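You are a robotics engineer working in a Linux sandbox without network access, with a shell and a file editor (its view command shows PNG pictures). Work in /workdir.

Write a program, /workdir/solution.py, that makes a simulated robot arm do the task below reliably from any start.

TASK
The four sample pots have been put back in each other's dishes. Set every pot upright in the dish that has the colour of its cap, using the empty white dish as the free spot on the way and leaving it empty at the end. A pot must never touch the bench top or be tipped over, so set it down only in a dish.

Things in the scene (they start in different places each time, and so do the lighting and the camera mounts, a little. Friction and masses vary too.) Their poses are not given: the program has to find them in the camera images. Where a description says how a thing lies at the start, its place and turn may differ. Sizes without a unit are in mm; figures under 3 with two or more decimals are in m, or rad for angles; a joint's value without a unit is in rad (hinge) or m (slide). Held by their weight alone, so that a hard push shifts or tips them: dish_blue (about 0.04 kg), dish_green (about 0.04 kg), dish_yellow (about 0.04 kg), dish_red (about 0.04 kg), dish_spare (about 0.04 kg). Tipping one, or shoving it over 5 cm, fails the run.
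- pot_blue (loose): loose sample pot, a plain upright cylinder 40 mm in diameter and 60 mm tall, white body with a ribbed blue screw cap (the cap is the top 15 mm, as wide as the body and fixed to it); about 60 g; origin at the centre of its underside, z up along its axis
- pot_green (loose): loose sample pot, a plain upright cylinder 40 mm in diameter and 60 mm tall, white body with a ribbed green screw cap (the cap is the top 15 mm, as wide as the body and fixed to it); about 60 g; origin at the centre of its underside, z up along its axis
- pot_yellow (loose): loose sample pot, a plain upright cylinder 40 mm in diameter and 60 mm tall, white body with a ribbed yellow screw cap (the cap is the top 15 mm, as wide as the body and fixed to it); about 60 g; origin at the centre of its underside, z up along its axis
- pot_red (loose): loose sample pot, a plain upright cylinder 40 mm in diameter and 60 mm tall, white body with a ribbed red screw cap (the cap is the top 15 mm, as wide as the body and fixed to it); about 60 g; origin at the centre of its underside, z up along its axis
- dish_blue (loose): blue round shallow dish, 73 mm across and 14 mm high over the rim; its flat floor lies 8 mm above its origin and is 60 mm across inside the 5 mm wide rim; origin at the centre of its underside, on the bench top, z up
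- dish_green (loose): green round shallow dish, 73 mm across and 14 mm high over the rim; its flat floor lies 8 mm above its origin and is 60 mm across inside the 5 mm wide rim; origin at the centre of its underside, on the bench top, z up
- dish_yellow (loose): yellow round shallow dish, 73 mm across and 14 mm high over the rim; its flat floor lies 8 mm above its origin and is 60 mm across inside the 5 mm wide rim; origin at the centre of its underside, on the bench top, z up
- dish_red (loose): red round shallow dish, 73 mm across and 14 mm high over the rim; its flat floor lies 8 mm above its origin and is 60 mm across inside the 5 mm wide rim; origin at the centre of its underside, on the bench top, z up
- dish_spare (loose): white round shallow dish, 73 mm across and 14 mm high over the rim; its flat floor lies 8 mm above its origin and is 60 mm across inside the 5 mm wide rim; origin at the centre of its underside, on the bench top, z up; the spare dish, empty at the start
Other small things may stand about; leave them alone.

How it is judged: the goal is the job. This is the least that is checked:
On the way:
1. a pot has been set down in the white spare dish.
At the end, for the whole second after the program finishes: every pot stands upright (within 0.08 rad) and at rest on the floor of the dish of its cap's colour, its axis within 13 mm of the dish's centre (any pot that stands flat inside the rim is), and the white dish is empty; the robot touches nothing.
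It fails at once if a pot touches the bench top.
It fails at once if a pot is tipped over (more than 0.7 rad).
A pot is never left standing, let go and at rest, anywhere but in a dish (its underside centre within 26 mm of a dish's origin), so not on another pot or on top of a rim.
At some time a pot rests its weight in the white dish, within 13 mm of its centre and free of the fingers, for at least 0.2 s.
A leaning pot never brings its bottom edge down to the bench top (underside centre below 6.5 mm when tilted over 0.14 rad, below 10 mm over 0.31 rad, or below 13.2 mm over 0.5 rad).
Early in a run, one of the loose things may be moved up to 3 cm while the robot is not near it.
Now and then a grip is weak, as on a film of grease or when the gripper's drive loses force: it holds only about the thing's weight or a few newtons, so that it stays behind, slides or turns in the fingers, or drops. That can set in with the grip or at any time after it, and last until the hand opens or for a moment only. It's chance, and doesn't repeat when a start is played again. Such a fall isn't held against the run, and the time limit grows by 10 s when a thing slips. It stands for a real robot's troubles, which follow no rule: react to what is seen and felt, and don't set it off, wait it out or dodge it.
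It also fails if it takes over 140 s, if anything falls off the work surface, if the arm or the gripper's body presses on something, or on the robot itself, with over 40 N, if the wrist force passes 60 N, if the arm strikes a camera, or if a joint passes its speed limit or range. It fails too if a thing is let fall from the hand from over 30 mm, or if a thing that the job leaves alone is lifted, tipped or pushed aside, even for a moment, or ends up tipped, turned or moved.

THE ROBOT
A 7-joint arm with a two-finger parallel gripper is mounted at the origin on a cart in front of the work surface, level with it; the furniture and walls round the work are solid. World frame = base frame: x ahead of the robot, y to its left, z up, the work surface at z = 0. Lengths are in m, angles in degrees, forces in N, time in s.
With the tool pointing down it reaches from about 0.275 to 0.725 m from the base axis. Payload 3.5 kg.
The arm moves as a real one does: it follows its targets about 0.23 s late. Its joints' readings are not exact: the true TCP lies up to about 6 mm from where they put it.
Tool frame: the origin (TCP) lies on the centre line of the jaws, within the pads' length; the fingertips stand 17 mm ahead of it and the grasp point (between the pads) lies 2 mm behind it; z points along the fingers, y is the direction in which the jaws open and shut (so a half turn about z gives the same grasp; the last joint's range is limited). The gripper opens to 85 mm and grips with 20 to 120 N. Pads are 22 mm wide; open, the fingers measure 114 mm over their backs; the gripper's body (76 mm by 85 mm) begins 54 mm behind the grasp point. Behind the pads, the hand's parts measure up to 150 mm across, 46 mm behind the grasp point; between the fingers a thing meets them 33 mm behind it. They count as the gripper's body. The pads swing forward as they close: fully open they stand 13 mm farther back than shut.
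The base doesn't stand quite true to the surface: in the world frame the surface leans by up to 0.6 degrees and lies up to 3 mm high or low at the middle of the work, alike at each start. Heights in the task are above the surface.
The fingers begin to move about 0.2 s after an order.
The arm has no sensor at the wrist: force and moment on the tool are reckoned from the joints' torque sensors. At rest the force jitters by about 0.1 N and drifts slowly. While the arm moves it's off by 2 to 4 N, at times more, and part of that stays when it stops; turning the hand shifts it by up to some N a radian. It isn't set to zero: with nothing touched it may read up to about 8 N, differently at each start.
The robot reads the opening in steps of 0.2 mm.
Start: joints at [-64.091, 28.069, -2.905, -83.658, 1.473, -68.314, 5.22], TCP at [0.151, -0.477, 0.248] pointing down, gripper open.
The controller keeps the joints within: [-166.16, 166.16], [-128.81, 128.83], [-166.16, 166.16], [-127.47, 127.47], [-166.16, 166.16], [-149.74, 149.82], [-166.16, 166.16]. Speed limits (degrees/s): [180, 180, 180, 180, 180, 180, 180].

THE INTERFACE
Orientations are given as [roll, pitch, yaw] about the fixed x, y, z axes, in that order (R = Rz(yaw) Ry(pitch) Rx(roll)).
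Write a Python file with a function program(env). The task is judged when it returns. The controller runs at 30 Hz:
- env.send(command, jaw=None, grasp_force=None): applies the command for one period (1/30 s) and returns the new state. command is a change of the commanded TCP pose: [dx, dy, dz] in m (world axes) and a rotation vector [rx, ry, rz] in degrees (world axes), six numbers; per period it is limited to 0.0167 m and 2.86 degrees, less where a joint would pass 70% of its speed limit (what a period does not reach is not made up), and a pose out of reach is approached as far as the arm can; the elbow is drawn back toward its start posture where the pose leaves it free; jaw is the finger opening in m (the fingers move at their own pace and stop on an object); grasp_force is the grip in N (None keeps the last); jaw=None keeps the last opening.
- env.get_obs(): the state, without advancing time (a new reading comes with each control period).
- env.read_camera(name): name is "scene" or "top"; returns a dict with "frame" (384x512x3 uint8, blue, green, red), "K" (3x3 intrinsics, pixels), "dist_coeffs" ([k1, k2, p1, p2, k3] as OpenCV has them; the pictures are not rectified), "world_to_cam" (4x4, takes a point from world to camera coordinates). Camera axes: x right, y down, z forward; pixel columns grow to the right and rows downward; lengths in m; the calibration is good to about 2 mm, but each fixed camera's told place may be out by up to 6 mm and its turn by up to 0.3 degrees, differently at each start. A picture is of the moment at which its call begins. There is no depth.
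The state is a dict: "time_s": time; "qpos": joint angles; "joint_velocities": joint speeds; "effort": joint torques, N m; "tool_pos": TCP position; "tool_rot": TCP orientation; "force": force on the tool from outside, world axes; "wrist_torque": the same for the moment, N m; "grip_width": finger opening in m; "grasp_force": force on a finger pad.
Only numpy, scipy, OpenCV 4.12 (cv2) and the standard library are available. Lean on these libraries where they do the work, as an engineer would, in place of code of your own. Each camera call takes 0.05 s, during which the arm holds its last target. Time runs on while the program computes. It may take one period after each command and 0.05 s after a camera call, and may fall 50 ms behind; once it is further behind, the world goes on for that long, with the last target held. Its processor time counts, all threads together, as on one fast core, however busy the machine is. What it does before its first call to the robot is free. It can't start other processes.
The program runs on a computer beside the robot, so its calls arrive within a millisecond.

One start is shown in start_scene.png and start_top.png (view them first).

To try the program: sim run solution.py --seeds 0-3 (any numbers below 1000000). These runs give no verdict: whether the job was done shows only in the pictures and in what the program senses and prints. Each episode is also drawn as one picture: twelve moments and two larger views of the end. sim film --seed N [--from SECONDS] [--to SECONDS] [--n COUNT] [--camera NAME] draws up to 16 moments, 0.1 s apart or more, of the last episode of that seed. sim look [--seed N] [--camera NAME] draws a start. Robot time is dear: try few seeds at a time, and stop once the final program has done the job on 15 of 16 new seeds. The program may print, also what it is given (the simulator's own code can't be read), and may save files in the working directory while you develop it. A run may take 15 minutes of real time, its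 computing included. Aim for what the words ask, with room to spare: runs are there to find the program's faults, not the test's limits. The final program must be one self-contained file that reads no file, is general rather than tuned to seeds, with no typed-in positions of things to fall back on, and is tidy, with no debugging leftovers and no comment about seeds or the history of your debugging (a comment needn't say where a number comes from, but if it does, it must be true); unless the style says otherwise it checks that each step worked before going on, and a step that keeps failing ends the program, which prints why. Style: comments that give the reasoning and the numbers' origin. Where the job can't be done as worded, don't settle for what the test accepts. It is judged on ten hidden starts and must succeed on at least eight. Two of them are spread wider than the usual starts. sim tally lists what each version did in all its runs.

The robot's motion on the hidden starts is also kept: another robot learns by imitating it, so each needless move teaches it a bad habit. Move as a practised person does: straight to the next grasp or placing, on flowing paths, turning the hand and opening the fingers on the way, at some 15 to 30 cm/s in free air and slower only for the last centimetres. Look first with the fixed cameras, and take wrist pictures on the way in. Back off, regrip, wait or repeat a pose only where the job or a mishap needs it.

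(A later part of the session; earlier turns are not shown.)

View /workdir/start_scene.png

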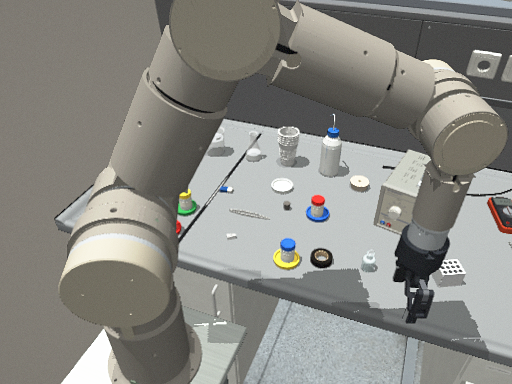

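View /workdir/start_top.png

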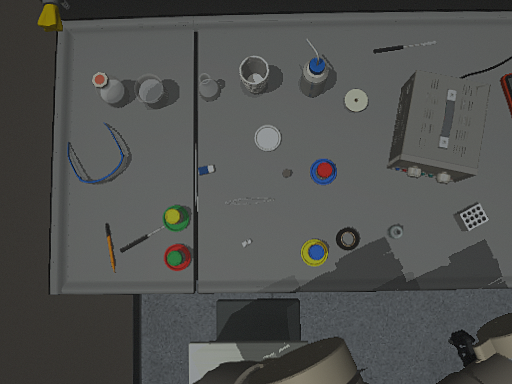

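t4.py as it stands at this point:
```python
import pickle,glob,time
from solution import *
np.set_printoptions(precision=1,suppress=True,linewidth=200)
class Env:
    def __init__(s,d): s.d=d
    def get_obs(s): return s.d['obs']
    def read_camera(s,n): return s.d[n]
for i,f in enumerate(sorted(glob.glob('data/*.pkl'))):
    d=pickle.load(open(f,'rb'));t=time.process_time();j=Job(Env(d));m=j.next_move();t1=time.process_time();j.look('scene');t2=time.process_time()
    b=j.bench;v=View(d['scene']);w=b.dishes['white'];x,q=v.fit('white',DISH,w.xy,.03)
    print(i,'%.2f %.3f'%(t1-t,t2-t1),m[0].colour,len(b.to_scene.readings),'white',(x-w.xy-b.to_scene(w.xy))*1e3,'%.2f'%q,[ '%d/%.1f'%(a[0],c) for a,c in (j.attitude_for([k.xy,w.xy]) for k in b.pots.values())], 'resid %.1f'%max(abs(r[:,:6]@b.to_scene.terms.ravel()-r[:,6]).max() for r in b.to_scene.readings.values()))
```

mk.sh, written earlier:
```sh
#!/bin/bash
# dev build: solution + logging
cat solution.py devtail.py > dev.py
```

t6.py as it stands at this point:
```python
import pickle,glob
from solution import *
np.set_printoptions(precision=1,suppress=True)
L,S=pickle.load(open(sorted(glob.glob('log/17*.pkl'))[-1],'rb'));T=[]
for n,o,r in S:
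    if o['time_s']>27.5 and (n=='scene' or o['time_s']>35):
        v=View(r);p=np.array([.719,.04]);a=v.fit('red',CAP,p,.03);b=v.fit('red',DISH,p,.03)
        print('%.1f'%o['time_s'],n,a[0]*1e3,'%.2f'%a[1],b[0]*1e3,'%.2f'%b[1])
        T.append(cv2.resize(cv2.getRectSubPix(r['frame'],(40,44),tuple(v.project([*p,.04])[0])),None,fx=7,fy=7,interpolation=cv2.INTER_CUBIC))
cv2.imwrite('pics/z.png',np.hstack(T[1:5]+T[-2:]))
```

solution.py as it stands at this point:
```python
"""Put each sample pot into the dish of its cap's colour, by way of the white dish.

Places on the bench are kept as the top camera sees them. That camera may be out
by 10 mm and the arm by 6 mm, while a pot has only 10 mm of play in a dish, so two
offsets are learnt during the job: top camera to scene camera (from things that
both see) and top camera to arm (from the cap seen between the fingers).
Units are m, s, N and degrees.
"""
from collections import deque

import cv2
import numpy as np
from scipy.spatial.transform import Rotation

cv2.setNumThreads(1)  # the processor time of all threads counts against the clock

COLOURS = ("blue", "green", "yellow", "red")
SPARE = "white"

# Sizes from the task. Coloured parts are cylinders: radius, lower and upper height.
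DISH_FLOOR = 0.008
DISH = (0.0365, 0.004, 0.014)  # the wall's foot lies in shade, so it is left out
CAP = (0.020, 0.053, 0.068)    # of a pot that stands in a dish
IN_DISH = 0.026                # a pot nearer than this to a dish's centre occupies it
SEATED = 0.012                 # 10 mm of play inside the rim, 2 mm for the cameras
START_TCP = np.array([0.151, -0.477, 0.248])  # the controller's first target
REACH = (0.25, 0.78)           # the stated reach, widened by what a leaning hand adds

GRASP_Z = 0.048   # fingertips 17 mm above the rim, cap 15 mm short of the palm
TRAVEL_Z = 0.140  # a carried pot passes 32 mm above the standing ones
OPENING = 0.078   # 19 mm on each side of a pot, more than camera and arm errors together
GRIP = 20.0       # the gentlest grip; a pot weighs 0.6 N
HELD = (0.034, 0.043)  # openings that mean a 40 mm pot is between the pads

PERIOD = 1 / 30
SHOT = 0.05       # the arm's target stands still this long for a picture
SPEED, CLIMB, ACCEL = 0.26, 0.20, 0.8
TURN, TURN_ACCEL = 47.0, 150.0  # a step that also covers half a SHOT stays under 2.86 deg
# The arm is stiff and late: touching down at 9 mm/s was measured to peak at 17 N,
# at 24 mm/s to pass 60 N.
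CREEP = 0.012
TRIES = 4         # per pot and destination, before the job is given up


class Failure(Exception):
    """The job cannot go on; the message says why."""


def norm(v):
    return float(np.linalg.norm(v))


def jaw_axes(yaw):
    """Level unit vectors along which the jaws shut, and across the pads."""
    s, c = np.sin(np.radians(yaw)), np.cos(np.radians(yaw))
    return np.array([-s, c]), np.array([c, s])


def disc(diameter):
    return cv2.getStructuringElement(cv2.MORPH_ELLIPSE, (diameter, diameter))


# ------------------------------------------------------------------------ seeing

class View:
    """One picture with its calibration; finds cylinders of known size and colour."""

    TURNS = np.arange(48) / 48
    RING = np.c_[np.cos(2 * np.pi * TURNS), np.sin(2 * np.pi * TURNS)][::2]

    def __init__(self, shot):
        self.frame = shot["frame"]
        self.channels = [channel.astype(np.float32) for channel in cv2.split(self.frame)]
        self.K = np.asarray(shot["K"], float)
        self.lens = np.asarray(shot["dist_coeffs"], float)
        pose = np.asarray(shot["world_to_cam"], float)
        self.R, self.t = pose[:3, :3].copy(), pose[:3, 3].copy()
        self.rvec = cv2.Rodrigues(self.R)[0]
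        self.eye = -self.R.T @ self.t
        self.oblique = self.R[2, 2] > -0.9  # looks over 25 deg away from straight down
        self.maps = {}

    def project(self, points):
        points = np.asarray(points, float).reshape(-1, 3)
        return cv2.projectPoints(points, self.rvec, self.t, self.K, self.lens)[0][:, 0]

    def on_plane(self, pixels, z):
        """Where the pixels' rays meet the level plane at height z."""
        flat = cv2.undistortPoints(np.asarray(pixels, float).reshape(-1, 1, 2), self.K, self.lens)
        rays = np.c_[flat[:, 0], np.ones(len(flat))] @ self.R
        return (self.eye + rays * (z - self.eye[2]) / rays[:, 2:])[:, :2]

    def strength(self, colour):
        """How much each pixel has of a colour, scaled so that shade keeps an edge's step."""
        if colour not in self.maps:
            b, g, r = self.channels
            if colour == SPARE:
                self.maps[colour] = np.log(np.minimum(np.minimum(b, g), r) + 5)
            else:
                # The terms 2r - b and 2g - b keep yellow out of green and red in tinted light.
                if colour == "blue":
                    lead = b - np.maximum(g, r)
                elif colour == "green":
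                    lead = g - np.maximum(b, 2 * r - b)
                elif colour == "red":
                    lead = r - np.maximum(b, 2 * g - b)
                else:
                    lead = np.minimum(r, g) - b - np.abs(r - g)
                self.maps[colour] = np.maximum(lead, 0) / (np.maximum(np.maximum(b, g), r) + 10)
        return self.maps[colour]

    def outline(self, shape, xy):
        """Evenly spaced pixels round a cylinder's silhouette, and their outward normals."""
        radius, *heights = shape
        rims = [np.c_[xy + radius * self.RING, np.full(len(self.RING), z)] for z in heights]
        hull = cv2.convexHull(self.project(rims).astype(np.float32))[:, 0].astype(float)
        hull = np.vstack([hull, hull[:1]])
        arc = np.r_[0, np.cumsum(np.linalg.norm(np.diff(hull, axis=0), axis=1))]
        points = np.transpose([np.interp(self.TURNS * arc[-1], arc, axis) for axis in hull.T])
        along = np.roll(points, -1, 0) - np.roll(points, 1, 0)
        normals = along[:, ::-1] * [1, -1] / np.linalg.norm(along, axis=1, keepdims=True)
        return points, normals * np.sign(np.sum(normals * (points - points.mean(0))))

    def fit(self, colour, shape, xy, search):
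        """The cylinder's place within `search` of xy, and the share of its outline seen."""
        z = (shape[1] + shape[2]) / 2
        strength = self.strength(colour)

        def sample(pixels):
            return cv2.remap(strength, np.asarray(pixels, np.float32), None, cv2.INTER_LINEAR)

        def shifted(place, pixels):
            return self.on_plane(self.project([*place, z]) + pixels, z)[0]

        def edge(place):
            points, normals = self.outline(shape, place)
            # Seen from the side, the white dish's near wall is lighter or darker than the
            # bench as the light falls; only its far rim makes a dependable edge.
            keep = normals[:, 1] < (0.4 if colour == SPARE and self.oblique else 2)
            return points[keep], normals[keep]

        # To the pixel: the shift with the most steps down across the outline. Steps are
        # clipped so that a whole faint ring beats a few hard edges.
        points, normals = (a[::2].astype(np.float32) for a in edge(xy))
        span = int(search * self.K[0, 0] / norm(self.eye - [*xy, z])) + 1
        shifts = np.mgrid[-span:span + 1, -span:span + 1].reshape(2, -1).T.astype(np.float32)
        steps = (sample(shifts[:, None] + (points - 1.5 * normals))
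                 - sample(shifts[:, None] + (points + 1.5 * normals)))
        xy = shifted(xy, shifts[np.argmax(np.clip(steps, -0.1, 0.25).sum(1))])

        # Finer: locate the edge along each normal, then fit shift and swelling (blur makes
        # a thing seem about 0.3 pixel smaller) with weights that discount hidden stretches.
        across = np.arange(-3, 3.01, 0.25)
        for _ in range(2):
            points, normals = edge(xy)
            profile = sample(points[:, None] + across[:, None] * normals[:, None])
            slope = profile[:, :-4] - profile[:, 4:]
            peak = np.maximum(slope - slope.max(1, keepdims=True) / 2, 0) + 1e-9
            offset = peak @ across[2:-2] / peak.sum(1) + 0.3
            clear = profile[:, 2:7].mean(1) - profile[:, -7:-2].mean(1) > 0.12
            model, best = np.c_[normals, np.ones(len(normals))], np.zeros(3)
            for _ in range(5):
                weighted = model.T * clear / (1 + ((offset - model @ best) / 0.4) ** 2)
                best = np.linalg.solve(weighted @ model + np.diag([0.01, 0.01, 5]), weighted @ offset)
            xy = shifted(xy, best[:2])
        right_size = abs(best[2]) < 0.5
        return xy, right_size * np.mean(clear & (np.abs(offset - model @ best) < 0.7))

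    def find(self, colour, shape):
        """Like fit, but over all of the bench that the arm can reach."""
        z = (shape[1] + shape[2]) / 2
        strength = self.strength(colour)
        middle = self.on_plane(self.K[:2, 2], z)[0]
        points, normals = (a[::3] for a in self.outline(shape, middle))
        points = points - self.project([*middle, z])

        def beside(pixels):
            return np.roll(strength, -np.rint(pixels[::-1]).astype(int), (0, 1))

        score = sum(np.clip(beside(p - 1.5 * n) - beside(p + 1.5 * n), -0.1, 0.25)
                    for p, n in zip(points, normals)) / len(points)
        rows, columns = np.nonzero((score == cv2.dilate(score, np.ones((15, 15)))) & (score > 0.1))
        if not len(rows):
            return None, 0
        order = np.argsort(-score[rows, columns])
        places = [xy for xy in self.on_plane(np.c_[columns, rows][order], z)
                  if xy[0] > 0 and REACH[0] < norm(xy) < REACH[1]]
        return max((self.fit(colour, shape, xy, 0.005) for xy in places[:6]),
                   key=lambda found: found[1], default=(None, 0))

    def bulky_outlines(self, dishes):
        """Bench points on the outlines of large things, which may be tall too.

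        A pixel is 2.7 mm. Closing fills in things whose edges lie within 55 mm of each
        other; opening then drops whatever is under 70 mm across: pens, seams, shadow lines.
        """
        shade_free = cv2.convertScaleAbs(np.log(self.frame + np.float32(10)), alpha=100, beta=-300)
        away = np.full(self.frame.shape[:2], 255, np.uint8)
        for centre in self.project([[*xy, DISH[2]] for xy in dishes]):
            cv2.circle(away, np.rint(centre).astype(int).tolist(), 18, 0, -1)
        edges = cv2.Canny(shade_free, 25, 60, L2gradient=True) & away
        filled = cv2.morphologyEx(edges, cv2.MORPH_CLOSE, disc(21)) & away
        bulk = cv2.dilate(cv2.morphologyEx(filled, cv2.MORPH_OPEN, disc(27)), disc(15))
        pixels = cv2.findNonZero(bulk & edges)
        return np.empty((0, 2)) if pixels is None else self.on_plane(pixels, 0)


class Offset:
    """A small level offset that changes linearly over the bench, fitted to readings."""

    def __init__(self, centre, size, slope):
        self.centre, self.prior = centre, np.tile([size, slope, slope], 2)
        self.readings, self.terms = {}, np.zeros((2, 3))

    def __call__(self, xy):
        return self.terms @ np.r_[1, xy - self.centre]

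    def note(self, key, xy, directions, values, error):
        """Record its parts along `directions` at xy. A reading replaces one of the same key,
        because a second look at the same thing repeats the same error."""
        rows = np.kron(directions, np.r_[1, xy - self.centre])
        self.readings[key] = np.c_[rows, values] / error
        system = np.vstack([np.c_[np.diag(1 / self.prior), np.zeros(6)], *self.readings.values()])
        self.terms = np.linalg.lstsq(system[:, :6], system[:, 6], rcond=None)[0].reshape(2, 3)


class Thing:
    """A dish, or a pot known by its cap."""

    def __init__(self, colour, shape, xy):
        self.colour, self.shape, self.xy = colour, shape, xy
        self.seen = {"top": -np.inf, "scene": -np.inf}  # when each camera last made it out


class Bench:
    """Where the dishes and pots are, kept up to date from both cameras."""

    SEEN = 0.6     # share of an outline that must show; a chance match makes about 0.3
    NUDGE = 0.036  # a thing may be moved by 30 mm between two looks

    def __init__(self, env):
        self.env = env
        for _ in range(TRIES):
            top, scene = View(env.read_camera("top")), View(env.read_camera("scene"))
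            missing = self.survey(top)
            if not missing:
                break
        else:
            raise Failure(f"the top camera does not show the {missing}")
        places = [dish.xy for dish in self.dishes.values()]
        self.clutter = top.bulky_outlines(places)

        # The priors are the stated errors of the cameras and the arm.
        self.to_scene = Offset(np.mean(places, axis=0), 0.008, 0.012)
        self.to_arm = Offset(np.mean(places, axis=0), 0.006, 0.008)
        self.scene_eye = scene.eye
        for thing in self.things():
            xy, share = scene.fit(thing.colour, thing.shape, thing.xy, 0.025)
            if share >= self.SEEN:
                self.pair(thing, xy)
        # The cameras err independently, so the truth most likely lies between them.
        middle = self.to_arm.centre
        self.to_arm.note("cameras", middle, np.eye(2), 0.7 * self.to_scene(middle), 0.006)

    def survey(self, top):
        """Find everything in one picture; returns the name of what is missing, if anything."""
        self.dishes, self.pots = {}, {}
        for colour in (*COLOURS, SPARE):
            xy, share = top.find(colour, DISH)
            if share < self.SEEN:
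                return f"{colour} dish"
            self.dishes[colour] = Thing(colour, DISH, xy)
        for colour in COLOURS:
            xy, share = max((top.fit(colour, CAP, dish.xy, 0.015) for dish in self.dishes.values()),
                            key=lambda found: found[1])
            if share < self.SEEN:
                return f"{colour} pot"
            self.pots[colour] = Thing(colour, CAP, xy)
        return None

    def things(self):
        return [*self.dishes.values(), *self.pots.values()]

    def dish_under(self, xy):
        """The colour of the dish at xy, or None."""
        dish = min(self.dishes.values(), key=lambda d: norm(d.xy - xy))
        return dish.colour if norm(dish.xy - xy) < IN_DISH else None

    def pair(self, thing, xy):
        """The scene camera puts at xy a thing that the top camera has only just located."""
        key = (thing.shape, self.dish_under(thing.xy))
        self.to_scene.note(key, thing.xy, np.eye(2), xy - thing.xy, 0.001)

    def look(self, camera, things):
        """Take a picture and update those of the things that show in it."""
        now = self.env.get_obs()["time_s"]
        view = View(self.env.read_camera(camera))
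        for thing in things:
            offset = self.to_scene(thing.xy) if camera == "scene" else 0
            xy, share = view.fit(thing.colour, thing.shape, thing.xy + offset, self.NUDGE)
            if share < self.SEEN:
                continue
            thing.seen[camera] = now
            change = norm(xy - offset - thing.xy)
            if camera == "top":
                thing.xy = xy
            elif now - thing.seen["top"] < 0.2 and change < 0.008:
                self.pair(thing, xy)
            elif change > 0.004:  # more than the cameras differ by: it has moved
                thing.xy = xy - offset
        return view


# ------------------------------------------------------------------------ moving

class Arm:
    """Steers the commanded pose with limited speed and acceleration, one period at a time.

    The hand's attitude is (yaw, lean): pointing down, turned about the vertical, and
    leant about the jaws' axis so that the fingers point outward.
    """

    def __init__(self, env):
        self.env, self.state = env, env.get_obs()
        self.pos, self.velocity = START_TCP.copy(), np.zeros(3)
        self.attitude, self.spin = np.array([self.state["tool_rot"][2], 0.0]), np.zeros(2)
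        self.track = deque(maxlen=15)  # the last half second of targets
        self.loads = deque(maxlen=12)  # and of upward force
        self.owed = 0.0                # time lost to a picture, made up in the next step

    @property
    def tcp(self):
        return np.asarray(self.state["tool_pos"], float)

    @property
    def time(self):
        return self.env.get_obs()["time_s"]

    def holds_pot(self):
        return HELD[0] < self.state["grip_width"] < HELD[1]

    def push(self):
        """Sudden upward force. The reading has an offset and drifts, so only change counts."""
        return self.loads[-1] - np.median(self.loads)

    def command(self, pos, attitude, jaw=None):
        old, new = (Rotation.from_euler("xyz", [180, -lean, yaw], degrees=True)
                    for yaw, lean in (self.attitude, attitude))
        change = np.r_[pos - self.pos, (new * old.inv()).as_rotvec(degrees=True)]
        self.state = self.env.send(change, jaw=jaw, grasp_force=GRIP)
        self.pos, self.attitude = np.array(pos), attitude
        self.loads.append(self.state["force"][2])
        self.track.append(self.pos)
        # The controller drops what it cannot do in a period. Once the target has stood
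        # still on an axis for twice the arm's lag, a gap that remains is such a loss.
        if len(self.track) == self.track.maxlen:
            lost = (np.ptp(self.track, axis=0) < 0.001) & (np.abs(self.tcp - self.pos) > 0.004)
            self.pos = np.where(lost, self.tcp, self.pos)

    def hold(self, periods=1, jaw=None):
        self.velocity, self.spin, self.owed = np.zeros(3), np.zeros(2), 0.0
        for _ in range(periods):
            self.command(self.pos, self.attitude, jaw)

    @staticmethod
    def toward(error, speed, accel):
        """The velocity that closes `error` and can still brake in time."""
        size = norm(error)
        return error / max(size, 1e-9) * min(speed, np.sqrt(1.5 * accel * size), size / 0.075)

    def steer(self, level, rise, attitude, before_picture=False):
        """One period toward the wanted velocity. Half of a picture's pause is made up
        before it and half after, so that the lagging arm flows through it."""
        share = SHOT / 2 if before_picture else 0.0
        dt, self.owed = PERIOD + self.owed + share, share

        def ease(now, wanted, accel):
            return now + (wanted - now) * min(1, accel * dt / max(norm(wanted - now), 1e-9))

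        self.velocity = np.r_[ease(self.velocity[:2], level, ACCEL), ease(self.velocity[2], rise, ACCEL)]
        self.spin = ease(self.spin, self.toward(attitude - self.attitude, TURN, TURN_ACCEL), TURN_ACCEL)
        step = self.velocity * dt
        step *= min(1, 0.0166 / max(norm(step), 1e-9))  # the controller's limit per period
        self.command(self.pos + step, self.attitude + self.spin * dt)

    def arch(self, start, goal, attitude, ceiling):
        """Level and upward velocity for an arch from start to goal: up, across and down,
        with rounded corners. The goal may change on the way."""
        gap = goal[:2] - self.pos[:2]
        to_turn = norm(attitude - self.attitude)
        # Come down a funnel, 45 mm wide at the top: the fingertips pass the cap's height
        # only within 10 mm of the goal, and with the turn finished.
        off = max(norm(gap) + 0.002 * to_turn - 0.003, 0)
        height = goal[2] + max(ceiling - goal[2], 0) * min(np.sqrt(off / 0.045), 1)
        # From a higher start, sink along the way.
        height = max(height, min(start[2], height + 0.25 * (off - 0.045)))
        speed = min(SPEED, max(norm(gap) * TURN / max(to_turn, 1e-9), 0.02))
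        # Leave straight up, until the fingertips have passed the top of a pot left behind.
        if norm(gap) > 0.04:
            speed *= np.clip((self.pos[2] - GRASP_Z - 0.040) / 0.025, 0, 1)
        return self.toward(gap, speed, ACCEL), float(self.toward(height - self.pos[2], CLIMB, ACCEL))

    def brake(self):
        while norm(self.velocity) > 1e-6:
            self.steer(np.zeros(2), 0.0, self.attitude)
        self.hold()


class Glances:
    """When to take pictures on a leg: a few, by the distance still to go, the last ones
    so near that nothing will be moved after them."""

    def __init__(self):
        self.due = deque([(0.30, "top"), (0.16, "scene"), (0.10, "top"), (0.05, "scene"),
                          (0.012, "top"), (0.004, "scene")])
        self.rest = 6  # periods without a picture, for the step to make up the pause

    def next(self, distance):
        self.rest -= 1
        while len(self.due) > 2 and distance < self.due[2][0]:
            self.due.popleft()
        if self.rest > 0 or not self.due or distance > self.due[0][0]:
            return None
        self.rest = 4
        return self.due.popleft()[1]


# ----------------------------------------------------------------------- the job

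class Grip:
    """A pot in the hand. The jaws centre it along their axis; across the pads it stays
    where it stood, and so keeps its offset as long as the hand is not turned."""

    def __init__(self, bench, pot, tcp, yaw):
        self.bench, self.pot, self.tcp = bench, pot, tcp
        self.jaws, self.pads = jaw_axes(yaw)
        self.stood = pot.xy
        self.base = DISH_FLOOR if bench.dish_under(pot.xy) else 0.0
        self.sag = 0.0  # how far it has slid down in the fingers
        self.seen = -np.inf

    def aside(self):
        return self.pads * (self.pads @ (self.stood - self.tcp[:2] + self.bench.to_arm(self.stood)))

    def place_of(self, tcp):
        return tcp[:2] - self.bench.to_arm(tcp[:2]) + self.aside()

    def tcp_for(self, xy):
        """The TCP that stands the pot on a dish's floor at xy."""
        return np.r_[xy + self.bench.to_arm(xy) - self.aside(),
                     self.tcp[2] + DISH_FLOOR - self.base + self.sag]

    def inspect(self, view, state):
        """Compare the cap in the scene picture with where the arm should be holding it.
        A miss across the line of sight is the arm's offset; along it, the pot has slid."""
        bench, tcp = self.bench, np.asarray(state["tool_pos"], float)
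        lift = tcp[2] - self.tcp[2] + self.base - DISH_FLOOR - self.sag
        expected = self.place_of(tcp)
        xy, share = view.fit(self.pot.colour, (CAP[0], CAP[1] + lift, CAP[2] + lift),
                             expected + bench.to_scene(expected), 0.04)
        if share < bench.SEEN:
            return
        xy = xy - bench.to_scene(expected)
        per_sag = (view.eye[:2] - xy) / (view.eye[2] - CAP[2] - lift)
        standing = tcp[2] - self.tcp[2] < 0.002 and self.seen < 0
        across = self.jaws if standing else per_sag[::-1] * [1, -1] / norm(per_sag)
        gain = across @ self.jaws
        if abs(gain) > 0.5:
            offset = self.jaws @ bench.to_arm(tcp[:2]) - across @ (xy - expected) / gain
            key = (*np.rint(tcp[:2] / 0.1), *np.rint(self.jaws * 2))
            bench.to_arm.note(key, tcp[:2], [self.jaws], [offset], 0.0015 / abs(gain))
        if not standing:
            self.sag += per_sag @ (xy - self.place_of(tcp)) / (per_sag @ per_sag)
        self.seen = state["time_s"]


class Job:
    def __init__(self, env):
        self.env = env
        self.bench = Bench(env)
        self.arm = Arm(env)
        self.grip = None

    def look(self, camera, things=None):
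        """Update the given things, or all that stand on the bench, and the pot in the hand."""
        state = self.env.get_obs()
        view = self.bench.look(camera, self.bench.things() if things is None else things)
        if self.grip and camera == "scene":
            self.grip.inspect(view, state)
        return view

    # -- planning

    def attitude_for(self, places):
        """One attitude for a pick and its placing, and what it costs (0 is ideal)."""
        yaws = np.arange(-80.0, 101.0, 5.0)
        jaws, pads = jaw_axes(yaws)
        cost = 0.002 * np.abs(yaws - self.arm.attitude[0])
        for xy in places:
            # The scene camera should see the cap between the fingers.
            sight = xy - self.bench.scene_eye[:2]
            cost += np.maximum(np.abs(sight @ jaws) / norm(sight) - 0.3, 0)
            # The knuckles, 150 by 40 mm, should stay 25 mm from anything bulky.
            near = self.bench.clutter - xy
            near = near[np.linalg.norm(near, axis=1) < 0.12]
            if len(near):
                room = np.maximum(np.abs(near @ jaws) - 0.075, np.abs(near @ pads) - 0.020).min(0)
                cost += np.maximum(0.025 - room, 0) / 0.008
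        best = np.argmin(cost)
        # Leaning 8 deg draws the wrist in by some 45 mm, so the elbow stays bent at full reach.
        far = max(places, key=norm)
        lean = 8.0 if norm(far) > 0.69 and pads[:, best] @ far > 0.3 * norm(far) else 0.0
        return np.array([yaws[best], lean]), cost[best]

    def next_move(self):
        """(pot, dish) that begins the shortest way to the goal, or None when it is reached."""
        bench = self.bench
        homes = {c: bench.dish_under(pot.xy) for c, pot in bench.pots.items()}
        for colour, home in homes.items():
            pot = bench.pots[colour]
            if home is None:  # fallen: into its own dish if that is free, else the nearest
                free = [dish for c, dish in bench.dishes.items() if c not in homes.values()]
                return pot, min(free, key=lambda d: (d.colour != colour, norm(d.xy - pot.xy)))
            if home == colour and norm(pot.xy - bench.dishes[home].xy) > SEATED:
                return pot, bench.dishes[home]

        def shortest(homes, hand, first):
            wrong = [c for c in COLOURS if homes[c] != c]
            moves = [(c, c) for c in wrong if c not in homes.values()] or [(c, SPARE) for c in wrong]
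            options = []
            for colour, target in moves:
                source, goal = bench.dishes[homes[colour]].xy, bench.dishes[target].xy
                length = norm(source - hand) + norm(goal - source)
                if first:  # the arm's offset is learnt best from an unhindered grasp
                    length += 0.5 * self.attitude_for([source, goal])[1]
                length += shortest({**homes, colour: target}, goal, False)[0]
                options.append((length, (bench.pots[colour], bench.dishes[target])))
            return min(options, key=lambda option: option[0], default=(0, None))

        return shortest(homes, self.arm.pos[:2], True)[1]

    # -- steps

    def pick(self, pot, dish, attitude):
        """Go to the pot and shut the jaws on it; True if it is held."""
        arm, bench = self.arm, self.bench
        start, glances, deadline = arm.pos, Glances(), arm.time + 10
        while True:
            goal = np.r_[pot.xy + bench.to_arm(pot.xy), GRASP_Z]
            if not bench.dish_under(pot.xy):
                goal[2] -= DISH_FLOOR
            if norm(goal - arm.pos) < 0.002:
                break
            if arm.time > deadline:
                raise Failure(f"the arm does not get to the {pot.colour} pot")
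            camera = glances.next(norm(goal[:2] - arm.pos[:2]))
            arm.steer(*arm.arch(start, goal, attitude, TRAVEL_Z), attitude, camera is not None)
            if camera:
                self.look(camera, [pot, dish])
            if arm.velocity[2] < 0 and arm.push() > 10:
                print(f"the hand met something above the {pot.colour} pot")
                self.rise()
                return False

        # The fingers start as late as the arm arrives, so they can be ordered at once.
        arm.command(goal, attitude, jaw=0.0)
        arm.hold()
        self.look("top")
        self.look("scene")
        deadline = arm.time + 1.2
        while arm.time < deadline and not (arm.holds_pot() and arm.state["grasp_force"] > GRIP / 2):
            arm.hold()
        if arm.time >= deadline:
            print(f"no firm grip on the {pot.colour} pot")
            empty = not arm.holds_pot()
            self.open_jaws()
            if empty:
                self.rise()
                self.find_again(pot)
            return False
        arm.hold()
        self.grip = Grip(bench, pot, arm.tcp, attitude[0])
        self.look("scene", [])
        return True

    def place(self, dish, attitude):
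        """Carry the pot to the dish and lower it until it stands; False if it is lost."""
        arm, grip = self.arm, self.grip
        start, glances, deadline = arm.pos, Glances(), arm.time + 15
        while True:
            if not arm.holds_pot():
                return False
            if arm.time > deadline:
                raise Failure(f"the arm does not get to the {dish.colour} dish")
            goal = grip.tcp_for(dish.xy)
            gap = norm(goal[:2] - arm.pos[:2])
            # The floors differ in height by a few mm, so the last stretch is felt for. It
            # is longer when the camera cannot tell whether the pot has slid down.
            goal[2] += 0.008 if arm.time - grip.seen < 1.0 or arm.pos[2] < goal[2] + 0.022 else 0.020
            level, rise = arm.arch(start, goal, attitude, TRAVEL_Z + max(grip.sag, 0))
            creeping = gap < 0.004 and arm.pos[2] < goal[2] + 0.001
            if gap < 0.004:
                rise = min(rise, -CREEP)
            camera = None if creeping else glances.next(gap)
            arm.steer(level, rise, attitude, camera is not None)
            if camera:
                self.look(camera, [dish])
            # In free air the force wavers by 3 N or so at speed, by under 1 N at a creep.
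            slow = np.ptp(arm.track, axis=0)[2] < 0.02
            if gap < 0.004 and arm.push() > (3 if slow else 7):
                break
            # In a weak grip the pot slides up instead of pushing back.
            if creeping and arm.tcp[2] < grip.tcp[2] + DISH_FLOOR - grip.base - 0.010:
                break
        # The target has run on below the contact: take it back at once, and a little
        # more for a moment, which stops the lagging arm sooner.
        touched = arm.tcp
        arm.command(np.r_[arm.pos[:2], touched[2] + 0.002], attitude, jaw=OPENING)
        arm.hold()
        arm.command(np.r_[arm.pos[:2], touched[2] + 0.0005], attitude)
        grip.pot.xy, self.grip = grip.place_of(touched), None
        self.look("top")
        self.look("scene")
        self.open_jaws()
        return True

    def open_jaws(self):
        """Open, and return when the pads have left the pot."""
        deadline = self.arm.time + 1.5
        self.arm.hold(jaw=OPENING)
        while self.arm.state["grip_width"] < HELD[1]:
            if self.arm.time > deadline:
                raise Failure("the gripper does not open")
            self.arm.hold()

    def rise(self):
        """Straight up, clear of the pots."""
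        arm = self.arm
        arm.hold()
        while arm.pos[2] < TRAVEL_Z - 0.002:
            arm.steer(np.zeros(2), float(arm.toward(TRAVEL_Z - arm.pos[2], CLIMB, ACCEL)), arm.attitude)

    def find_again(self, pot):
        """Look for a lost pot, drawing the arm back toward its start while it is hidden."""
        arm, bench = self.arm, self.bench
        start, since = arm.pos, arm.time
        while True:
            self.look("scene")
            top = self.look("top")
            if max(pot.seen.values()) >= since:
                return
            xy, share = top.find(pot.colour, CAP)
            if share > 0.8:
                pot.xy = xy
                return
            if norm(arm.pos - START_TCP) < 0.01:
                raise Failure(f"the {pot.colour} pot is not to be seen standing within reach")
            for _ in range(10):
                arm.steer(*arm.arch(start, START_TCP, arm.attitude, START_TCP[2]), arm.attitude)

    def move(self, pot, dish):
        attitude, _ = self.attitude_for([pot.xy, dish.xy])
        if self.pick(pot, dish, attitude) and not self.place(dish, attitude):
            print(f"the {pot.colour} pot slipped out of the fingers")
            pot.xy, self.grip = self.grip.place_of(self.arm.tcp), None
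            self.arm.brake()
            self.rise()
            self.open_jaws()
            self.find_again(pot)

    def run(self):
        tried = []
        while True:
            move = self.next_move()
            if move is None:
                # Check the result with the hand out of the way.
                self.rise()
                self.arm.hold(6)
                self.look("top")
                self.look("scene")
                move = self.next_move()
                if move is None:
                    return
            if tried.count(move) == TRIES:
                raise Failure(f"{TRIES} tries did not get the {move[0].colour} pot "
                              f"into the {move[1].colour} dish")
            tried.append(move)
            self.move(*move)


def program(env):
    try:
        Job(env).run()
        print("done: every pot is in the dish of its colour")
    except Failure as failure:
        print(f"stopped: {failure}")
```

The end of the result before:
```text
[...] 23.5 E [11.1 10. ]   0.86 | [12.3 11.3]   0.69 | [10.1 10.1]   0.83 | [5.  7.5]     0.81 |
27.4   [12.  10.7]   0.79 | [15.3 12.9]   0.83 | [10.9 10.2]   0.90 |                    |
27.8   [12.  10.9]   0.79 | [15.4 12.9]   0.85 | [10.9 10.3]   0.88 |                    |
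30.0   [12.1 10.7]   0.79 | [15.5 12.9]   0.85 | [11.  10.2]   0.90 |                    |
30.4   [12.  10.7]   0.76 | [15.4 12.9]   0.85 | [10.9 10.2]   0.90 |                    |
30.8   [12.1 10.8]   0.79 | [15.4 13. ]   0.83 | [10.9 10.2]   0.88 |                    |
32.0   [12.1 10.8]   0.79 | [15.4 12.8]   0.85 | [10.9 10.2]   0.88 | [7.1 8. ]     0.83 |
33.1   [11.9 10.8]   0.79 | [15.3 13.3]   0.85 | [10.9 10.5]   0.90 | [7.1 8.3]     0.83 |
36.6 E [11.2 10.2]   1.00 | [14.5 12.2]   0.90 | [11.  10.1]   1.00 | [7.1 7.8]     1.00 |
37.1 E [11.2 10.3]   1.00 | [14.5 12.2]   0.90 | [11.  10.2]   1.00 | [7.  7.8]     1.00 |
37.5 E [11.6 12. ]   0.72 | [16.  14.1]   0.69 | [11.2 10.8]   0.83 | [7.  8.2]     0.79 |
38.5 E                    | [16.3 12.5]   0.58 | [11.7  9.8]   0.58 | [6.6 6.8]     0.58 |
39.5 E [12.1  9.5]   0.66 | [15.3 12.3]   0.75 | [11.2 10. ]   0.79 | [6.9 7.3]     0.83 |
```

```bash
cd /workdir; cat > ed.py <<'E'
class Ed:
    def __init__(s,f='solution.py'): s.f=f;s.s=open(f).read()
    def __call__(s,a,b):
        assert s.s.count(a)==1,(s.s.count(a),a)
        s.s=s.s.replace(a,b);open(s.f,'w').write(s.s)
E
python3 - <<'E'
from ed import Ed
rep=Ed()
rep("DISH = (0.0365, 0.004, 0.014)","DISH = (0.0365, 0.003, 0.014)")
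rep('''        self.oblique = self.R[2, 2] > -0.9  # looks over 25 deg away from straight down
''','')
rep('''        def edge(place):
            points, normals = self.outline(shape, place)
            # Seen from the side, the white dish's near wall is lighter or darker than the
            # bench as the light falls; only its far rim makes a dependable edge.
            keep = normals[:, 1] < (0.4 if colour == SPARE and self.oblique else 2)
            return points[keep], normals[keep]

''','')
rep("for a in edge(xy))","for a in self.outline(shape, xy))")
rep("points, normals = edge(xy)","points, normals = self.outline(shape, xy)")
rep('''        self.seen = {"top"''','''        # The scene camera's error: shadows and the wall's shading shift a white outline more.
        self.error = 0.003 if colour == SPARE else 0.0015
        self.seen = {"top"''')
rep("xy - thing.xy, 0.001)","xy - thing.xy, thing.error)")
rep('''            if share < self.SEEN:
                continue
            thing.seen[camera] = now
            change = norm(xy - offset - thing.xy)
''','''            change = norm(xy - offset - thing.xy)
            # Believing that a thing has moved takes a better match than seeing it in place.
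            if share < self.SEEN + 0.08 * (change > 0.008) or change > self.NUDGE:
                continue
            thing.seen[camera] = now
''')
rep("elif change > 0.004:  # more than the cameras differ by: it has moved","elif change > 2.5 * thing.error:")
rep("a chance match makes about 0.3","most chance matches make 0.3")
rep('''        self.seen = -np.inf

''','''        self.seen = self.weak = -np.inf  # when it was last seen, and last felt to be loose

''')
rep('''    def inspect(self, view, state):''','''    def feeling_room(self):
        """How far above the expected floor to slow to a creep. The floors differ in height
        by a few mm; a pot that may have slid down since it was last seen needs more."""
        if self.weak > self.seen + 1.0:
            return 0.025
        return 0.014 if self.weak > self.seen or self.seen < self.time + 0.5 else 0.008

    def inspect(self, view, state):''')
rep('''    def __init__(self, bench, pot, tcp, yaw):
        self.bench, self.pot, self.tcp = bench, pot, tcp
''','''    def __init__(self, bench, pot, tcp, yaw, time):
        self.bench, self.pot, self.tcp, self.time = bench, pot, tcp, time
''')
rep("arm.tcp, attitude[0])","arm.tcp, attitude[0], arm.time)")
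rep('''            # The floors differ in height by a few mm, so the last stretch is felt for. It
            # is longer when the camera cannot tell whether the pot has slid down.
            goal[2] += 0.008 if arm.time - grip.seen < 1.0 or arm.pos[2] < goal[2] + 0.022 else 0.020
''','''            if arm.state["grasp_force"] < 0.9 * GRIP:
                grip.weak = arm.time
            goal[2] += grip.feeling_room()
''')
rep('''            if gap < 0.004:
                rise = min(rise, -CREEP)
''','''            if gap < 0.004:
                rise = min(rise, -CREEP)
''')
E
cat >> devtail.py <<'E'
_p2=program
def program(env):
    import sys
    _p2(env)
E
cat > ev.py <<'E'
"""offline: real offset of each placing (cap vs dish in one picture), weak grips, forces"""
import pickle,glob,sys
from solution import *
np.set_printoptions(precision=1,suppress=True,linewidth=200)
for f in sorted(glob.glob('log/17*.pkl'))[-int(sys.argv[1]):]:
    L,S=pickle.load(open(f,'rb'));t=np.array([o['time_s'] for c,k,o in L]);F=np.array([o['force'][2] for c,k,o in L])
    rel=[i for i in range(1,len(L)) if L[i][1].get('jaw')==OPENING and L[i-1][2]['grasp_force']>0 and t[i]>1]
    rel=[i for n,i in enumerate(rel) if n==0 or t[i]-t[rel[n-1]]>1];out=[]
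    for i in rel:
        p=L[i][2]['tool_pos'][:2];res=None
        for n,o,r in S:
            if res or not t[i]+.4<o['time_s']<t[i]+9: continue
            v=View(r)
            if norm(o['tool_pos'][:2]-p)<.05 and o['grasp_force']>1 and o['time_s']>t[i]+1.5:break
            a=max((v.fit(c,CAP,p,.02)+(c,) for c in COLOURS),key=lambda a:a[1])
            if a[1]<.8: continue
            b=max((v.fit(c,DISH,p,.02)+(c,) for c in (a[2],SPARE)),key=lambda a:a[1])
            if b[1]>.7 and (n=='top' or b[2]!=SPARE): res='%s>%s%s%s'%(a[2][0],b[2][0],n[0],(a[0]-b[0])*1e3)
        out.append('%s F%.0f'%(res,F[i-2:i+4].max()-np.median(F[i-12:i-2])))
    print(f[-8:-4],' | '.join(out))
    w=[.034<o['grip_width']<.0405 and o['grasp_force']<18.5 for c,k,o in L];i=0
    while i<len(w):
        j=i
        while j<len(w) and w[j]:j+=1
        if j-i>1: print('      weak %.1f..%.1f z %.0f..%.0f force %.1f'%(t[i],t[j-1],L[i][2]['tool_pos'][2]*1e3,L[j-1][2]['tool_pos'][2]*1e3,np.median([x[2]['grasp_force'] for x in L[i:j]])))
        i=j+1
E
python3 ev.py 4; python3 t4.py | cut -c1-50 | head -30; ./mk.sh; sim run dev.py --seeds 1,3,11,17,18,20 | grep -v drawn; python3 ev.py 6
```

```text
1449 y>wt[0.  0.9] F23 | g>gs[1.8 0.3] F14 | y>ys[2.7 2.1] F15 | b>wt[-0.6  1.2] F33 | r>rs[5.5 1.6] F18 | b>bs[1.8 0.6] F28
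1521 r>wt[ 0.5 -3.2] F10 | b>bs[ 1.7 -3.1] F15 | y>ys[-3.1 -0.3] F33 | g>gs[3.4 1.2] F17 | r>rs[-0.4 -0.9] F31
      weak 3.2..3.3 z 49..50 force 5.2
1522 y>wt[-0.5  0.9] F14 | b>bs[6.4 2. ] F16 | None F27 | g>gs[4.4 2.7] F23 | y>ys[-2.8 -2.7] F15
      weak 15.7..19.2 z 49..42 force 8.5
      weak 22.1..25.5 z 50..45 force 14.3
1524 b>wt[5.2 2.9] F12 | y>ys[-5.8 -3.9] F28 | b>bs[3.6 1.9] F15 | r>wt[-2.4 -1.7] F13 | g>gs[-0.3  0.6] F13 | r>rs[3.1 4.3] F11
      weak 22.1..25.1 z 62..43 force 16.5
0 0.50 0.068 yellow 9 white [4.1 0.4] 0.96 ['5/0.2
1 0.40 0.065 blue 7 white [2.4 1.7] 0.90 ['15/0.2'
2 0.38 0.066 blue 8 white [  7.2 -23.1] 0.35 ['20/
3 0.40 0.066 yellow 7 white [4.7 1.6] 0.94 ['5/0.2
4 0.42 0.068 red 6 white [5.  1.1] 0.90 ['20/0.2',
5 0.40 0.068 blue 7 white [1.8 0.5] 0.92 ['25/0.2'
6 0.39 0.071 blue 8 white [5.4 2.2] 0.50 ['15/0.2'
7 0.40 0.068 green 9 white [4.7 2. ] 0.92 ['15/0.2
8 0.38 0.068 yellow 7 white [3.1 0.9] 0.92 ['15/0.
9 0.40 0.069 red 5 white [4.1 1.5] 0.96 ['5/0.2', 
10 0.40 0.068 green 7 white [5.7 1.1] 0.98 ['15/0.
11 0.20 0.036 blue 7 white [2.9 0.9] 0.79 ['15/0.2
12 0.23 0.038 yellow 9 white [5.1 2.2] 0.88 ['15/0
13 0.21 0.059 blue 7 white [1.6 0.6] 0.98 ['0/0.1'
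14 0.26 0.055 yellow 5 white [4.8 2.2] 0.96 ['20/0
15 0.28 0.039 yellow 5 white [3.6 0.9] 0.96 ['20/0
16 0.24 0.047 yellow 7 white [4.8 1.5] 0.94 ['5/0.
17 0.24 0.039 blue 8 white [ 10.5 -30.4] 0.35 ['20
18 0.33 0.061 yellow 7 white [3.  0.6] 0.94 ['-10/
19 0.32 0.061 yellow 7 white [2.8 1.2] 1.00 ['5/0.
20 0.32 0.061 green 8 white [1.3 0.2] 0.81 ['0/0.1
21 0.32 0.061 yellow 8 white [3.9 1.7] 0.85 ['5/0.
22 0.34 0.061 green 7 white [3.5 0.9] 0.92 ['5/0.2
23 0.34 0.063 red 9 white [5.8 4.4] 0.79 ['-45/1.9
seed 1: ran (31.72 s, 0.07 s of it while the program computed)
  peaks (forces smoothed over 0.04 s; joint_speed as a share of its limit): {'wrist_N': 21.42, 'joint_speed': 0.32}
  printed:
          2.4 scene moved white dish [26.  -8.5]
    3.3 pick blue [ 502.9 -158.6] [15.  0.] True w 39.5 f 20 b [ 5.4 -9.9] aside [-0.6 -0.2]
          6.3 top moved yellow dish [-1.1  4.7]
    6.4   place white [487.9 102.9] True dz -1.3 sags 0.0 0.1 0.0 0.3 off [0.1 0.4] dish age 2.9 1.8
    9.5 pick yellow [ 600.9 -291.2] [-30.   0.] True w 39.5 f 21 b [  2.4 -11.9] aside [-2.4  1.4]
    12.4   place yellow [ 502.3 -158.1] True dz -2.8 sags 0.0 0.6 0.5 0.9 off [0.  0.2] dish age 5.0 0.1
    15.0 pick green [688.6  37.9] [-30.   0.] True w 39.5 f 21 b [  2.7 -10.9] aside [-0.7  0.4]
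    18.4   place green [ 598.5 -294.3] True dz -0.2 sags - - 0.1 0.4 off [0. 0.] dish age 1.9 0.1
    21.8 pick red [557.5 221.8] [20.  8.] True w 39.5 f 22 b [  4.2 -11.5] aside [-0.2 -0.1]
    24.7   place red [689.6  40.1] True dz 0.6 sags 0.0 0.4 0.1 0.3 off [ 0.3 -0.2] dish age 1.5 0.1
    27.0 pick blue [487.5 101.8] [20.  0.] True w 39.5 f 22 b [  3.6 -11.1] aside [-1.7 -0.6]
    29.4   place blue [556.8 219.3] True dz -1.6 sags 0.0 -0.4 0.3 -0.1 off [0.8 0.5] dish age 11.3 0.1
    done: every pot is in the dish of its colour
    log/1799220081_1699.pkl
seed 3: ran (37.04 s, 0.11 s of it while the program computed)
  peaks (forces smoothed over 0.04 s; joint_speed as a share of its limit): {'wrist_N': 36.23, 'joint_speed': 0.39}
  printed:
          1.9 scene moved white dish [26.4 -6.7]
          2.0 top moved white dish [-5. -2.]
    3.0 pick yellow [ 550.7 -336.8] [0. 8.] True w 39.5 f 20 b [0.9 0.9] aside [-0.2 -0. ]
    6.8   place white [723.7  12.2] True dz -0.8 sags 0.0 1.4 1.8 2.3 off [-0.5  0.3] dish age 2.9 1.6
    9.6 pick blue [ 447.8 -128.4] [0. 0.] True w 39.5 f 21 b [0.9 0. ] aside [-1.4 -0. ]
    12.3   place blue [ 550.  -334.5] True dz 0.9 sags 0.0 0.2 0.1 -0.0 off [0.2 0.3] dish age 2.5 0.1
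    15.2 pick yellow [722.3   9.6] [5. 8.] True w 39.5 f 21 b [ 0.8 -1.3] aside [-1.  -0.1]
    18.2   place yellow [ 449.  -127.6] True dz -2.9 sags 0.0 0.7 0.2 -0.4 off [0.6 0. ] dish age 1.6 0.1
    20.6 pick green [501.7 126.2] [15.  8.] True w 39.5 f 22 b [ 0.3 -0.5] aside [-1.9 -0.5]
    23.4   place white [723.7  12.3] True dz 0.3 sags 0.0 0.9 1.1 1.2 off [0.9 0.4] dish age 1.7 0.1
          25.8 top moved green pot [ 4.2 -0.2]
          25.8 scene moved white dish [9.7 3.3]
    26.2 pick red [520.3 280.4] [20.  0.] True w 39.5 f 21 b [-0.7 -1.2] aside [-1.5 -0.5]
          28.7 top moved white dish [-9.6 -3.4]
          28.8 scene moved white dish [9.  3.3]
    28.8   place red [502.1 128.6] True dz -0.7 sags 0.0 0.3 0.3 0.2 off [ 0.3 -0.4] dish age 1.5 0.1
    31.4 pick green [728.7  12.6] [20.  8.] True w 39.5 f 22 b [-0.6 -1.2] aside [-0.8 -0.3]
          34.6 top moved white dish [-8.6 -3.4]
          34.6 scene moved green pot [-5.  -3.1]
    34.7   place green [518.5 279. ] True dz -4.8 sags 0.0 0.6 0.7 1.3 off [-4.3 -2.4] dish age 2.7 1.4
    done: every pot is in the dish of its colour
    log/1799220119_1694.pkl
seed 11: ran (36.46 s, 0.06 s of it while the program computed)
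  peaks (forces smoothed over 0.04 s; joint_speed as a share of its limit): {'wrist_N': 39.91, 'joint_speed': 0.27}
  printed:
    3.2 pick blue [ 399.1 -154.4] [15.  0.] True w 39.5 f 20 b [ 1.5 -4.1] aside [-0.6 -0.2]
          3.5 top moved white dish [-8.2 25.7]
    6.5   place white [501.1 147.9] True dz -0.4 sags 0.0 1.2 1.6 0.3 off [-0.1  0.3] dish age 3.1 1.4
    9.0 pick yellow [671.5 -30.9] [15.  0.] True w 39.5 f 22 b [ 1.7 -4.6] aside [-1.1 -0.3]
    11.8   place yellow [ 400. -154.] True dz -3.9 sags 0.0 -2.2 -2.8 -4.2 off [1.9 0.4] dish age 1.5 0.1
    14.6 pick blue [500.7 147.9] [15.  0.] True w 39.5 f 21 b [ 1.6 -4.4] aside [-1.1 -0.3]
    17.2   place blue [670.  -34.8] True dz 0.4 sags 0.0 1.4 0.6 -0.7 off [0.6 0.6] dish age 1.2 0.1
    19.6 pick red [ 589.2 -226.2] [15.  0.] True w 39.5 f 22 b [ 1.6 -4.4] aside [-0.6 -0.2]
    22.9   place white [501.3 147.9] True dz -4.5 sags 0.0 -1.3 -0.9 -1.6 off [0.5 0.5] dish age 2.5 1.1
    25.0 pick green [360.9 212.4] [30.  0.] True w 39.5 f 20 b [ 1.5 -4. ] aside [-0.9 -0.5]
          28.4 scene moved green pot [ 5.4 -1.4]
    28.5   place green [ 587.  -227.2] True dz 2.2 sags - 0.7 0.3 -0.4 off [ 5.8 -0.8] dish age 1.4 0.1
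          31.0 scene moved green pot [0.1 3.9]
    31.5 pick red [500.2 146.9] [30.  0.] True w 39.5 f 22 b [ 7.8 -3.4] aside [-1.3 -0.7]
    34.2   place red [364.  211.1] True dz -4.0 sags 0.0 0.1 -1.8 -3.3 off [-0.1  0.4] dish age 1.6 inf
    done: every pot is in the dish of its colour
    log/1799220252_1696.pkl
seed 17: ran (31.66 s, 0.14 s of it while the program computed)
  peaks (forces smoothed over 0.04 s; joint_speed as a share of its limit): {'wrist_N': 23.41, 'joint_speed': 0.32}
  printed:
    3.3 pick blue [ 537.8 -293.4] [20.  0.] True w 39.5 f 20 b [ 6.  -5.4] aside [-0.4 -0.1]
          4.7 top moved white dish [  0.3 -17.5]
    7.6   place white [432.1 188.6] True dz -3.3 sags 0.0 -0.3 0.7 1.4 off [0.1 0.3] dish age 2.9 4.7
          10.1 top moved blue pot [-2.2 -2.8]
    10.6 pick yellow [ 544.9 -186.3] [20.  0.] True w 39.5 f 21 b [ 6.3 -6.2] aside [-1.  -0.4]
    13.0   place yellow [ 536.9 -293.8] True dz -0.6 sags 0.0 -0.2 -0.6 -0.2 off [0.2 0.2] dish age 1.8 0.1
    15.6 pick green [672.7 -40.3] [20.  0.] True w 39.5 f 21 b [ 6.6 -7. ] aside [-0.7 -0.3]
    18.4   place green [ 545.1 -187.8] True dz -1.5 sags 0.0 -0.9 -1.1 -0.8 off [0.2 0.2] dish age 1.9 0.1
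    21.2 pick red [701.8 124.3] [20.  8.] True w 39.5 f 21 b [ 6.7 -7.4] aside [-0.9 -0.3]
    23.8   place red [673.  -42.7] True dz -1.2 sags 0.0 -0.9 -1.4 -1.1 off [0.7 0.1] dish age 1.4 0.1
    26.6 pick blue [430.  186.1] [20.  8.] True w 39.5 f 22 b [ 6.6 -6.9] aside [-2.  -0.7]
          29.2 top moved yellow pot [ 3.  -2.4]
          29.2 scene moved blue pot [4.6 1.7]
    29.3   place blue [700.1 120.7] True dz 0.8 sags - 0.5 0.4 0.2 off [5.1 2.2] dish age 1.5 0.1
    done: every pot is in the dish of its colour
    log/1799220075_1698.pkl
seed 18: ran (32.07 s, 0.09 s of it while the program computed)
  peaks (forces smoothed over 0.04 s; joint_speed as a share of its limit): {'wrist_N': 34.61, 'joint_speed': 0.32}
  printed:
          1.9 top moved white dish [ 3.2 29.7]
    3.3 pick yellow [ 468.3 -103.5] [-10.   0.] True w 39.5 f 20 b [-0.  -9.9] aside [-0.2  0. ]
    6.2   place white [ 576.9 -277.2] True dz 0.6 sags 0.0 3.4 3.6 2.7 off [-0.   0.3] dish age 2.0 1.4
    9.8 pick green [653.1 248.9] [15.  8.] True w 39.5 f 22 b [-0.1 -9.9] aside [-1.1 -0.3]
    13.0   place green [ 464.3 -102.1] True dz -2.5 sags 0.0 -0.7 -1.0 -1.6 off [1.4 0.4] dish age 1.6 0.1
    15.5 pick red [465.8 132.5] [15.  8.] True w 39.5 f 22 b [ -1.7 -10. ] aside [-1.4 -0.4]
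    18.2   place red [654.4 250.1] True dz -0.6 sags 0.0 - 2.3 1.5 off [0.4 0.5] dish age 1.7 0.1
    20.8 pick blue [698.8 -25.2] [15.  8.] True w 39.5 f 21 b [ -1.7 -10.7] aside [-1.2 -0.3]
    23.7   place blue [463.7 135.2] True dz -3.8 sags 0.0 -0.1 -1.0 -2.1 off [0.7 0.5] dish age 4.4 0.1
    26.9 pick yellow [ 577.7 -278.4] [15.  8.] True w 39.5 f 22 b [ -4.  -10.9] aside [-1.7 -0.4]
    29.8   place yellow [696.2 -27.7] True dz -0.7 sags 0.0 1.5 1.5 0.4 off [ 0.2 -0.4] dish age 2.7 0.1
    done: every pot is in the dish of its colour
    log/1799220316_1727.pkl
seed 20: stopped at 42.77 s: the program stopped with an error, or used up its computing time (42.77 s)
  peaks (forces smoothed over 0.04 s; joint_speed as a share of its limit): {'wrist_N': 20.4, 'joint_speed': 0.36}
  printed:
    Traceback (most recent call last):
      File "/workdir/dev.py", line 735, in program
        _p2(env)
        ~~~^^^^^
      File "/workdir/dev.py", line 731, in program
        n='log/%d_%d.pkl'%(_t.time(),os.getpid());print(n);pickle.dump((s.L,s.S),open(n,'wb'))
                                                           ~~~~~~~~~~~^^^^^^^^^^^^^^^^^^^^^^^^
    OSError: [Errno 27] File too large
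          2.1 top moved white dish [ -1.3 -23.8]
    3.5 pick green [ 661.  -260.1] [0. 8.] True w 39.5 f 20 b [3.4 2.2] aside [-0.4 -0. ]
    6.5   place white [ 453.3 -207.8] True dz -2.1 sags 0.0 -1.0 -0.6 0.2 off [-0.1  0.4] dish age 4.4 1.5
    9.3 pick yellow [461.3 111.7] [15.  8.] True w 39.5 f 22 b [3.4 1. ] aside [-1.3 -0.3]
    9.8   place yellow [ 664.2 -261.3] False dz 46.1 sags 0.0 off [-203.  373.] dish age 1.1 1.0
    the yellow pot slipped out of the fingers
    12.0 pick yellow [460.5 110.3] [15.  8.] True w 39.5 f 22 b [3.5 0.8] aside [-1.  -0.3]
          15.4 scene moved yellow pot [ 4.8 -0.9]
    15.5   place yellow [ 664.1 -261.2] True dz 2.4 sags 0.0 0.1 -0.6 0.4 off [ 5.  -0.5] dish age 1.7 0.1
    17.9 pick green [ 451.8 -210.1] [15.  0.] True w 39.5 f 22 b [0.9 1.6] aside [-2.2 -0.6]
    21.1   place green [463.9 112.3] True dz -1.9 sags 0.0 -0.2 -0.5 0.2 off [0.2 1.1] dish age 2.6 0.1
    23.4 pick red [649.3 219.1] [15.  0.] True w 39.5 f 21 b [ 1.8 -0.1] aside [-1.2 -0.3]
    27.0   place white [ 453.6 -208. ] True dz -1.0 sags 0.0 -0.6 -0.7 -0.4 off [0.6 0.2] dish age 1.7 1.2
    29.6 pick blue [692.1 -70.6] [15.  8.] True w 39.5 f 21 b [1.3 1.4] aside [-0.9 -0.2]
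    30.2   place blue [652.4 220. ] False dz 50.5 sags 0.0 off [  39.7 -290.6] dish age 0.4 1.0
    the blue pot slipped out of the fingers
    32.5 pick blue [691.  -68.2] [15.  8.] True w 39.5 f 21 b [1.  1.5] aside [-1.1 -0.3]
    35.6   place blue [652.4 220.1] True dz -2.7 sags 0.0 -0.3 -0.5 -0.4 off [0.3 0.4] dish age 2.9 0.1
    38.9 pick red [ 455.6 -209. ] [15.  8.] True w 39.5 f 22 b [0.3 1.7] aside [-2.  -0.5]
    41.8   place red [690.7 -70.6] True dz 0.9 sags 0.0 -0.3 -0.7 -0.7 off [0.9 1. ] dish age 1.7 0.1
          42.8 scene moved red pot [4.4 0.3]
    done: every pot is in the dish of its colour
    log/1799220315_1735.pkl
6 run
1698 None F25 | y>ys[0.3 1.1] F15 | g>gs[1.5 1.5] F17 | r>rs[2.9 1.2] F18 | b>bs[5.5 2.6] F19
1699 b>wt[-1.4 -1. ] F22 | y>ys[-1.6 -2.5] F19 | g>gs[ 1.7 -2.4] F13 | r>rs[3.5 2.1] F12 | b>bs[2.7 1.7] F22
1694 y>wt[-1.3 -2.8] F12 | b>bs[ 3.3 -0.8] F16 | y>ys[-0.1 -1.5] F35 | g>wt[4.6 0.3] F17 | r>rs[ 3.4 -0.8] F19 | None F25
1696 b>wt[-0.5  0. ] F19 | y>ys[2.  1.1] F41 | b>bs[4.5 0.8] F17 | r>wt[-1.4 -0.9] F22 | g>gs[4.9 3.8] F24 | None F16
      weak 32.0..34.0 z 87..44 force 18.0
Traceback (most recent call last):
  File "/workdir/ev.py", line 6, in <module>
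    L,S=pickle.load(open(f,'rb'));t=np.array([o['time_s'] for c,k,o in L]);F=np.array([o['force'][2] for c,k,o in L])
        ~~~~~~~~~~~^^^^^^^^^^^^^^
_pickle.UnpicklingError: pickle data was truncated
```

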